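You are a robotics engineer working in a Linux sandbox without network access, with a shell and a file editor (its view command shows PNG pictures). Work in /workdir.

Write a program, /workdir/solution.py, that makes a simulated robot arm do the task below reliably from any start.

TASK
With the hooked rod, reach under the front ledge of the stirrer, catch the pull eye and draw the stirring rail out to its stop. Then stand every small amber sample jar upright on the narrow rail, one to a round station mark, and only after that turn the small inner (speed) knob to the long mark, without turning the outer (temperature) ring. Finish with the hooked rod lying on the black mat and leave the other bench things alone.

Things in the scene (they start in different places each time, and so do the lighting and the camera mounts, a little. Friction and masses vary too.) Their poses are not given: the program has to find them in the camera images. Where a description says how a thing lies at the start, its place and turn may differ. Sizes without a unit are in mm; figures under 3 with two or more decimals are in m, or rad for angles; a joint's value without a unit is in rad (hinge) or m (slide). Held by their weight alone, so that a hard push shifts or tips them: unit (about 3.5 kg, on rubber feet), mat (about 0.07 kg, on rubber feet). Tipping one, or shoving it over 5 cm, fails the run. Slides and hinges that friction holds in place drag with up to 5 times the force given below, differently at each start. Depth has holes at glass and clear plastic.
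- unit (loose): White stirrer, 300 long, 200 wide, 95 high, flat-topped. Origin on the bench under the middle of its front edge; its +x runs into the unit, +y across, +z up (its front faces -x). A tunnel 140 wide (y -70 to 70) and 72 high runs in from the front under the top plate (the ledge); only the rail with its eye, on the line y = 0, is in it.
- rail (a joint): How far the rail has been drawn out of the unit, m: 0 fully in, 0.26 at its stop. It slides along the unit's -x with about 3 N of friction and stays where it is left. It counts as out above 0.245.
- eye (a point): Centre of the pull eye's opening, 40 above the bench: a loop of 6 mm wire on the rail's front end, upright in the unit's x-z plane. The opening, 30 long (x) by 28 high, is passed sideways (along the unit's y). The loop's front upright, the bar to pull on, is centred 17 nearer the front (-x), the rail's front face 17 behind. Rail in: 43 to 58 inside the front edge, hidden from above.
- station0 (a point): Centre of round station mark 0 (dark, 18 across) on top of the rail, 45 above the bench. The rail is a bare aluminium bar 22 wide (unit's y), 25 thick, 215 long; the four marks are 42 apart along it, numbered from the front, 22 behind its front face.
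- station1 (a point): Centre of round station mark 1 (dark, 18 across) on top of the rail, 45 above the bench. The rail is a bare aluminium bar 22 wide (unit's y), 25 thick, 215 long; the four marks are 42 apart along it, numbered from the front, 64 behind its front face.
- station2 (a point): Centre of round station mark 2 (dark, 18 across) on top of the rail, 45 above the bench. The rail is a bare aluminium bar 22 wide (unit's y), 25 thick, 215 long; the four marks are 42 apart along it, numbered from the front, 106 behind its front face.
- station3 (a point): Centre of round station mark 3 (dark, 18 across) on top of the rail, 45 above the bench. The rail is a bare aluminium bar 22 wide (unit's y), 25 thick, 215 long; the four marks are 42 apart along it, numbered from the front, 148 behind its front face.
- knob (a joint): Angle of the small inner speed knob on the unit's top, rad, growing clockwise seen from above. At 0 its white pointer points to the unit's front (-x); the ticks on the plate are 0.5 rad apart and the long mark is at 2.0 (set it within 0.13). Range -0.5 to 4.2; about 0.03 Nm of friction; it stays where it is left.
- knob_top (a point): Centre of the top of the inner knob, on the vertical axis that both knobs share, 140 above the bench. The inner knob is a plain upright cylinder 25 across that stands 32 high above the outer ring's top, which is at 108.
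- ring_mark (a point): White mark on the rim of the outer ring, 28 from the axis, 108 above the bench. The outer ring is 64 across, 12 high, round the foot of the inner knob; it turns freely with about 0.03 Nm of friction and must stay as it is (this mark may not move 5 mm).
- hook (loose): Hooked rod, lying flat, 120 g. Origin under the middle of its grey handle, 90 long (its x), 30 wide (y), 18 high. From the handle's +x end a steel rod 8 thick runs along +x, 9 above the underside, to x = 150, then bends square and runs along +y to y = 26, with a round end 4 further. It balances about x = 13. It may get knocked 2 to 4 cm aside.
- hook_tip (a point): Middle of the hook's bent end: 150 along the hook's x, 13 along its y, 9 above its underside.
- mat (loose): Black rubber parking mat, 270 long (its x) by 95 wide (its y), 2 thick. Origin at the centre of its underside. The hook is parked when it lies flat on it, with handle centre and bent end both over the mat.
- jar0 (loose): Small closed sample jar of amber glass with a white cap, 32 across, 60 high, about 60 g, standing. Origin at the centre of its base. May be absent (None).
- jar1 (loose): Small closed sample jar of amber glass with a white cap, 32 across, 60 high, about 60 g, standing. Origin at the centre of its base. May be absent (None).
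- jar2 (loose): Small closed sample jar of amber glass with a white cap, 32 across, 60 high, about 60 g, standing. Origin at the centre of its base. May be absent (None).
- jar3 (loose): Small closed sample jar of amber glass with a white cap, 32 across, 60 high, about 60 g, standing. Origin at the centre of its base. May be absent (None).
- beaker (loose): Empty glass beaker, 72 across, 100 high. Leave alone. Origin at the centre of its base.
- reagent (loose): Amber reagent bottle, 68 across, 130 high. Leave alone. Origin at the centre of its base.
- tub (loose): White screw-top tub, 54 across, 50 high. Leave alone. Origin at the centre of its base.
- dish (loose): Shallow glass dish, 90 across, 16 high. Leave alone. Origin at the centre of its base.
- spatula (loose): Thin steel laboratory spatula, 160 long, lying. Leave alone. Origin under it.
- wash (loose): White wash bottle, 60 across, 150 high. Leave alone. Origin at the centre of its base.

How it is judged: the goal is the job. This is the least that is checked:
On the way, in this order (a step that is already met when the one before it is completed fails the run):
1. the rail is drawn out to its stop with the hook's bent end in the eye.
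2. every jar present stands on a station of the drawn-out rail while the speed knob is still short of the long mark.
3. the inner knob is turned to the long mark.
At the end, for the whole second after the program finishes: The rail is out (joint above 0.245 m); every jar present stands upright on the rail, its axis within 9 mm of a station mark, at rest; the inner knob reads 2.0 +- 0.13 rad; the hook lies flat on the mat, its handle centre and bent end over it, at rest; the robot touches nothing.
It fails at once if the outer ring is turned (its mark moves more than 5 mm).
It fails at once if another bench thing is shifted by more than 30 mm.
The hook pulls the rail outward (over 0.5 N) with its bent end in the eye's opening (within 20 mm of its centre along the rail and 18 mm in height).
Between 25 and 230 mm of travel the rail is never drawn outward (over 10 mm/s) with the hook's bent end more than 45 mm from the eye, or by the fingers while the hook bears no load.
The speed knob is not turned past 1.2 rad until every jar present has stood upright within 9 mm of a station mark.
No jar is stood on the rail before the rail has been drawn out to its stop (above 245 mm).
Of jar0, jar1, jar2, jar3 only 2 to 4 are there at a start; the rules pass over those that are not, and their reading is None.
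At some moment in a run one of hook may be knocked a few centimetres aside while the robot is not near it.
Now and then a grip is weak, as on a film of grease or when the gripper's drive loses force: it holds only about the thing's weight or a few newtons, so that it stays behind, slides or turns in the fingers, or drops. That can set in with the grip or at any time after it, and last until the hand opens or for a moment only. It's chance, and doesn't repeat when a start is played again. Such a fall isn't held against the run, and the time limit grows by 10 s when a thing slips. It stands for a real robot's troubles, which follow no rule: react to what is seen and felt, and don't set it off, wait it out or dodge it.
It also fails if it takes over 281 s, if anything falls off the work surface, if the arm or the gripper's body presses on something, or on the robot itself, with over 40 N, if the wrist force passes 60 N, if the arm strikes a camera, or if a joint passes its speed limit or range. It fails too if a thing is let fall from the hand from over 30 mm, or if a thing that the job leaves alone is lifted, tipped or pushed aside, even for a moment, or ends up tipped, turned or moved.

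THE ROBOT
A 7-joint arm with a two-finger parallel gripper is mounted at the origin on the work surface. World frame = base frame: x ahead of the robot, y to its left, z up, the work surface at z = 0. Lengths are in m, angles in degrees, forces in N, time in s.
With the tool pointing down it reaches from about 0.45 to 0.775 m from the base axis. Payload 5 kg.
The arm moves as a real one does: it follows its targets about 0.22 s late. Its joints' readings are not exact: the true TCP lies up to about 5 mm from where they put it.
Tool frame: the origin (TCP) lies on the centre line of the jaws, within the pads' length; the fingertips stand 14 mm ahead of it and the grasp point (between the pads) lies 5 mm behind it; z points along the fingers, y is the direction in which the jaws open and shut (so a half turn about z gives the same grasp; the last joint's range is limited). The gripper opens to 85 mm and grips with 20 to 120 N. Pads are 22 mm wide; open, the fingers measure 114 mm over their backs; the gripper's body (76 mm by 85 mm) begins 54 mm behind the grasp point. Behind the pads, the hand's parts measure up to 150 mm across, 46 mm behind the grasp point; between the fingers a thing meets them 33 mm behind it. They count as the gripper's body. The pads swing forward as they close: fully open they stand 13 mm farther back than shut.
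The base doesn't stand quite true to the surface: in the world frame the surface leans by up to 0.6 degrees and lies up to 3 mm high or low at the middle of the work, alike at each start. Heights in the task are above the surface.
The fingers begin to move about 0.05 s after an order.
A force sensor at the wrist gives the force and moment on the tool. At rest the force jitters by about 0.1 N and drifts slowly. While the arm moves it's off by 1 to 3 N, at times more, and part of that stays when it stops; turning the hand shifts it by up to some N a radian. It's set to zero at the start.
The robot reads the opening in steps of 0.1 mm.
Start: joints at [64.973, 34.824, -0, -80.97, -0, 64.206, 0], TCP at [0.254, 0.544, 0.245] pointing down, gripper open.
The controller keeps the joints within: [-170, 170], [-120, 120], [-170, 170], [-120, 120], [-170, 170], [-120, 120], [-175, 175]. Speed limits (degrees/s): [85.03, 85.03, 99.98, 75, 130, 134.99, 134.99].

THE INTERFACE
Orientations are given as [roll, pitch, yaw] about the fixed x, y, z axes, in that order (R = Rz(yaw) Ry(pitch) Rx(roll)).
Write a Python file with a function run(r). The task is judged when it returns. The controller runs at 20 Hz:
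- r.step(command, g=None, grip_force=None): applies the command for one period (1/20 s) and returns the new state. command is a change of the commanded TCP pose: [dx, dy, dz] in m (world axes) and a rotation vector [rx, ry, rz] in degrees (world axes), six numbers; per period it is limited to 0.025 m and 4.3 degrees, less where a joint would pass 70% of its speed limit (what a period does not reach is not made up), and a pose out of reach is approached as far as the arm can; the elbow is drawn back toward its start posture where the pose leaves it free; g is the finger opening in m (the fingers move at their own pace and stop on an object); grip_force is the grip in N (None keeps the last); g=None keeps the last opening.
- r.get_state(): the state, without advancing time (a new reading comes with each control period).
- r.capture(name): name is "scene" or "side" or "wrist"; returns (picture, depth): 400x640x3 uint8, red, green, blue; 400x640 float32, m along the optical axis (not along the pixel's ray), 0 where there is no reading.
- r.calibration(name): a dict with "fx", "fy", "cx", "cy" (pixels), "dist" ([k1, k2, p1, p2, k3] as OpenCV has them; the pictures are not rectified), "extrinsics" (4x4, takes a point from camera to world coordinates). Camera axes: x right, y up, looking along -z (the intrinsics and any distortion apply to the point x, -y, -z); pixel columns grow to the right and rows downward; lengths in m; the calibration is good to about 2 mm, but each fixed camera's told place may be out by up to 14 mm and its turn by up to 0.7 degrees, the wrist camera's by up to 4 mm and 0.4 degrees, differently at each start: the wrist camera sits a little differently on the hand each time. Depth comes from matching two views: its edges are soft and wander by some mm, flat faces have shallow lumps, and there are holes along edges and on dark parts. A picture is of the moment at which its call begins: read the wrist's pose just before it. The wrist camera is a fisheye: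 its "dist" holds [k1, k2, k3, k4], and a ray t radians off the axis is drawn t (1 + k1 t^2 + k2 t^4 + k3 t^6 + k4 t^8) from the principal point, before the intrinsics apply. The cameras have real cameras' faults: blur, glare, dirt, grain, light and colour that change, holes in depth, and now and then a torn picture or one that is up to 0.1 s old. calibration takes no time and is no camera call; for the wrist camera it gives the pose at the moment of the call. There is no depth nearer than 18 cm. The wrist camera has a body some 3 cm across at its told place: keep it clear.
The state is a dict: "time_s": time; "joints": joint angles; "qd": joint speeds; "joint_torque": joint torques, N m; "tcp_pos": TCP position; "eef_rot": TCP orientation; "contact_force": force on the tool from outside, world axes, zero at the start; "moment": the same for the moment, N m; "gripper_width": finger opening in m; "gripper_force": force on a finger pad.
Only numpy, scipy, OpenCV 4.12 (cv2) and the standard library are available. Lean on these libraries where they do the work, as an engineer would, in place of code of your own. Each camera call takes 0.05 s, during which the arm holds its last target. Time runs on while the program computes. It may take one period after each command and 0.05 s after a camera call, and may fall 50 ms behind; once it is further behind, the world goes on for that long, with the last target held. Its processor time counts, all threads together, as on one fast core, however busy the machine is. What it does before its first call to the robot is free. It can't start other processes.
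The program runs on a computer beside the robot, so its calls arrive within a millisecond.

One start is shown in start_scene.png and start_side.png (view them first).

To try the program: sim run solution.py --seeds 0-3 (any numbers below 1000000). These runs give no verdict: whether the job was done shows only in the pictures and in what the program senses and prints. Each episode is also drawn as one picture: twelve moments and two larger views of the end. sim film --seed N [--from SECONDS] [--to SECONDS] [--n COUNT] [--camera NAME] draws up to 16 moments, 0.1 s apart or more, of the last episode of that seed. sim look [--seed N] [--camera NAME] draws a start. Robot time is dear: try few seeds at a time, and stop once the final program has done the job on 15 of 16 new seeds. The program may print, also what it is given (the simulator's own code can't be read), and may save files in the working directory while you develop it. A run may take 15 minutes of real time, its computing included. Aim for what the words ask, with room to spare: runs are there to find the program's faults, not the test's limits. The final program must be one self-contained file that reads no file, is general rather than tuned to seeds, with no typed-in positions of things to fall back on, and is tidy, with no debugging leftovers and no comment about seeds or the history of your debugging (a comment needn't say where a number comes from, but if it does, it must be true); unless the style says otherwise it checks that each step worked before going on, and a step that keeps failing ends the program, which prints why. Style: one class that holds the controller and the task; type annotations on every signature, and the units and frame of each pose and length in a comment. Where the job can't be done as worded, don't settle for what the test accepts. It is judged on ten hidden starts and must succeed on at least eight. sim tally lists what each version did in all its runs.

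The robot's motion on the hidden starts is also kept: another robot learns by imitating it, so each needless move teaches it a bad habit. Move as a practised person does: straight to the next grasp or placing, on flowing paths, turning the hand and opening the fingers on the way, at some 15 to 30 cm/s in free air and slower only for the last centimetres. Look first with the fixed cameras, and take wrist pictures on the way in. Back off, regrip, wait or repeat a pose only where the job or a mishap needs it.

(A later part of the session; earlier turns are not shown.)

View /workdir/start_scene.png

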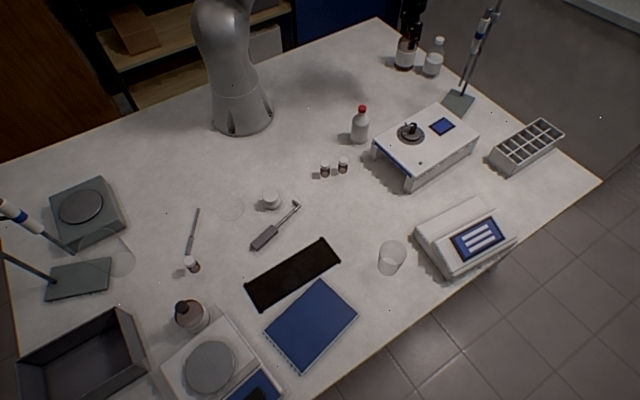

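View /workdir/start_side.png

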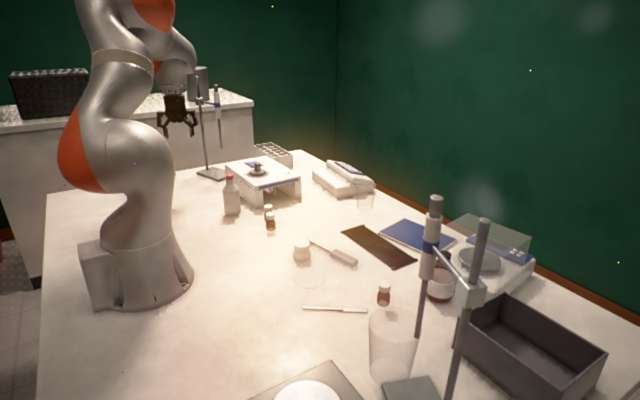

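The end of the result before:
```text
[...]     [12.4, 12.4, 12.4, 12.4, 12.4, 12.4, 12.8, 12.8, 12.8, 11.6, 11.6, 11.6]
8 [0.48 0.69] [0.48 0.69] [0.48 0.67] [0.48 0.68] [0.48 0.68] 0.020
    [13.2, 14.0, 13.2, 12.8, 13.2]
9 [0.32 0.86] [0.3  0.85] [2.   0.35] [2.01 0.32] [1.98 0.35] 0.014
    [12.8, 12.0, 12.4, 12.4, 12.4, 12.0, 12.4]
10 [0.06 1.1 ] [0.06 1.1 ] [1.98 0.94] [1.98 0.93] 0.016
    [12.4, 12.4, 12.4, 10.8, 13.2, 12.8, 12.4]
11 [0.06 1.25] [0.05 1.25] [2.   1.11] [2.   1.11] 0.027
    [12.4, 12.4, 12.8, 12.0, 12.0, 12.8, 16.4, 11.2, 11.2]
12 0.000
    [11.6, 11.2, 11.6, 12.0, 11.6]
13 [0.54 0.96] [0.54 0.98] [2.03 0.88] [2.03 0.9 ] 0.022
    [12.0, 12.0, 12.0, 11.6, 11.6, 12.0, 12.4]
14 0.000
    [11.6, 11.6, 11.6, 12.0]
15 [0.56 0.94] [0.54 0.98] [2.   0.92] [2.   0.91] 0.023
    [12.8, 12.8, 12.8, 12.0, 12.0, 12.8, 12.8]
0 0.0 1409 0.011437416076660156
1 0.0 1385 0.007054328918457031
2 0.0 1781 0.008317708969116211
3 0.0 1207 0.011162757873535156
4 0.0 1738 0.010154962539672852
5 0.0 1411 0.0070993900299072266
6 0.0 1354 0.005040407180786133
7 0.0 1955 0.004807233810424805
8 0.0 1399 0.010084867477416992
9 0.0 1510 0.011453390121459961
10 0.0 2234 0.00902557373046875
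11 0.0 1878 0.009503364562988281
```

```bash
cd /workdir; rm data/s[0-9]_* data/s1[0-5]_*; python3 - <<'E'
s=open('rec.txt').read()
s=s.replace('s.F.append(st["contact_force"]);','s.F.append(st["contact_force"]); st=_mask(s,st);')
s=s.replace("def get_state(s): return s.r.get_state()","def get_state(s): return _mask(s,s.r.get_state())")
s=s.replace("def _fault(s,c,g,f): return c,g,f",'''_PLAN=[]   # (function name, n-th period inside it, kind)
_S=dict(n={},kind=None,left=0)
def _mask(s,st):
    if _S['kind']=='grease': st=dict(st,gripper_force=s.t.grip_force)
    return st
def _fault(s,c,g,f):
    w=s.where()
    for i,(fn,n,kind) in enumerate(_PLAN):
        if all(x in w for x in fn.split('+')):
            _S['n'][i]=_S['n'].get(i,0)+1
            if _S['n'][i]==n: _S.update(kind=kind,left=5,w=s.t.state['gripper_width']); print('INJECT',kind,fn,s.t.hand()[:3])
    if _S['kind']=='drop':
        _S['left']-=1; g=max(g,_S['w']+.012)
        if not _S['left']: _S['kind']=None
    elif _S['kind']:
        if g>0.02: _S['kind']=None
        else: g=0.02985
    return c,g,f''')
open('rec.txt','w').write(s)
E
cat > go.sh <<'E'
#!/bin/bash
# go.sh seed plan
f=dev_$1.py; cat solution.py rec.txt trace.txt > $f; echo "_PLAN=$2" >> $f; echo "$3" >> $f
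sed -i "s/k=len(_g.glob('\/workdir\/data\/r\*.pkl'))/k=$((100+$1))/" $f; rm -f data/s$((100+$1))_*
sim run $f --seeds $1-$1; rm $f
E
chmod +x go.sh; ./go.sh 4 "[('pull_rail',25,'grease'),('load_rail+carry_jar+travel',14,'drop')]" > o4 & ./go.sh 5 "[('pull_rail',30,'drop'),('load_rail+carry_jar+travel',45,'drop')]" > o5; wait; cat o4 o5
```

```text
seed 4: ran (45.49 s, 0.09 s of it while the program computed)
  peaks (forces smoothed over 0.04 s; joint_speed as a share of its limit): {'wrist_N': 22.28, 'joint_speed': 0.57}
  printed:
    saving 104
    [0.3] survey (3, array([ 0.0267, -0.7276, -4.0246]))
    [3.7] find_disc ('0.060', array([1., 5.]))
    [8.4] set_down (True, 'dz -2.8 doubt 2.5 F 15')
    [10.5] measure_hook (array([ 0.009, -0.   ]), array([ 0.5191, -0.213 ,  1.5708]))
    [16.6] INJECT grease pull_rail [0.5178 0.0344 0.0494]
    [19.0] pull_rail (True, 'eye -205.3', 'drag 3.8', 'peak 12.1')
    [21.6] set_down (True, 'dz 1.5 doubt 4.5 F 10')
    [24.1] find_disc ('0.060', array([1., 2.]))
    [24.2] measure_marks (True, array([4.25, 1.  ]))
    [26.9] measure_marks (True, array([-0.75, -0.25]))
    [28.0] set_down (True, 'dz 0.7 doubt 2.5 F 14')
    [29.8] find_disc ('0.060', array([1., 0.]))
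    [32.1] INJECT drop load_rail+carry_jar+travel [0.6338 0.0106 0.0826]
    [32.8] A jar was missed or lost: looking for it.
    [34.2] find_disc none
    [36.6] find_disc ('0.060', array([2., 7.]))
    [42.1] set_down (True, 'dz 0.3 doubt 2.5 F 17')
    [44.0] find_disc ('0.105', array([0., 0.]))
    [44.0] find_disc ('0.105', array([1., 1.]))
    Traceback (most recent call last):
      File "/workdir/dev_4.py", line 1157, in run
        try: _main(t)
             ~~~~~^^^
      File "/workdir/dev_4.py", line 1159, in _main
        def _main(t): t.perform()
                      ~~~~~~~~~^^
      File "/workdir/dev_4.py", line 1097, in perform
        self.load_rail()
        ~~~~~~~~~~~~~~^^
      File "/workdir/dev_4.py", line 1017, in load_rail
        raise RuntimeError("a jar is missing")
    RuntimeError: a jar is missing
seed 4 drawn, picture: /workdir/pics/film_32_4.png
1 run
seed 5: ran (54.17 s, 0.12 s of it while the program computed)
  peaks (forces smoothed over 0.04 s; joint_speed as a share of its limit): {'wrist_N': 58.62, 'joint_speed': 0.56}
  printed:
    saving 105
    [0.3] survey (4, array([-1.7177, -1.5555, -2.6652]))
    [4.7] measure_hook (array([ 0.009, -0.   ]), array([ 0.5691, -0.1861,  1.6057]))
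    [11.2] INJECT drop pull_rail [0.5825 0.0529 0.0507]
    [11.4] pull_rail (False, 'eye -69.6', 'drag 4.1', 'peak 6.0')
    [11.4] The hook slipped or missed the eye: gripping it anew.
    [13.9] measure_hook (array([ 0.0303, -0.1101]), array([0.5559, 0.0297, 1.4256]))
    [19.1] pull_rail (True, 'eye -203.9', 'drag 4.4', 'peak 12.4')
    [21.8] set_down (True, 'dz 1.4 doubt 4.5 F 21')
    [24.8] find_disc ('0.060', array([ 3., -0.]))
    [24.8] measure_marks (True, array([ 1. , -1.5]))
    [27.7] measure_marks (True, array([0., 0.]))
    [28.9] set_down (True, 'dz 0.3 doubt 2.5 F 12')
    [30.9] find_disc ('0.060', array([ 1., -0.]))
    [35.0] set_down (True, 'dz 0.7 doubt 2.5 F 11')
    [37.9] find_disc ('0.060', array([0., 4.]))
    [40.9] INJECT drop load_rail+carry_jar+travel [ 0.5327 -0.096   0.1088]
    [41.4] A jar was missed or lost: looking for it.
    [42.7] find_disc none
    [45.0] find_disc ('0.060', array([1., 5.]))
    [50.8] set_down (True, 'dz 0.7 doubt 2.5 F 11')
    [52.6] find_disc ('0.105', array([ 1., -0.]))
    [52.7] find_disc ('0.105', array([ 1., -0.]))
    [52.7] find_disc ('0.105', array([0., 0.]))
    Traceback (most recent call last):
      File "/workdir/dev_5.py", line 1157, in run
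        try: _main(t)
             ~~~~~^^^
      File "/workdir/dev_5.py", line 1159, in _main
        def _main(t): t.perform()
                      ~~~~~~~~~^^
      File "/workdir/dev_5.py", line 1097, in perform
        self.load_rail()
        ~~~~~~~~~~~~~~^^
      File "/workdir/dev_5.py", line 1017, in load_rail
        raise RuntimeError("a jar is missing")
    RuntimeError: a jar is missing
seed 5 drawn, picture: /workdir/pics/film_31_5.png
1 run
```

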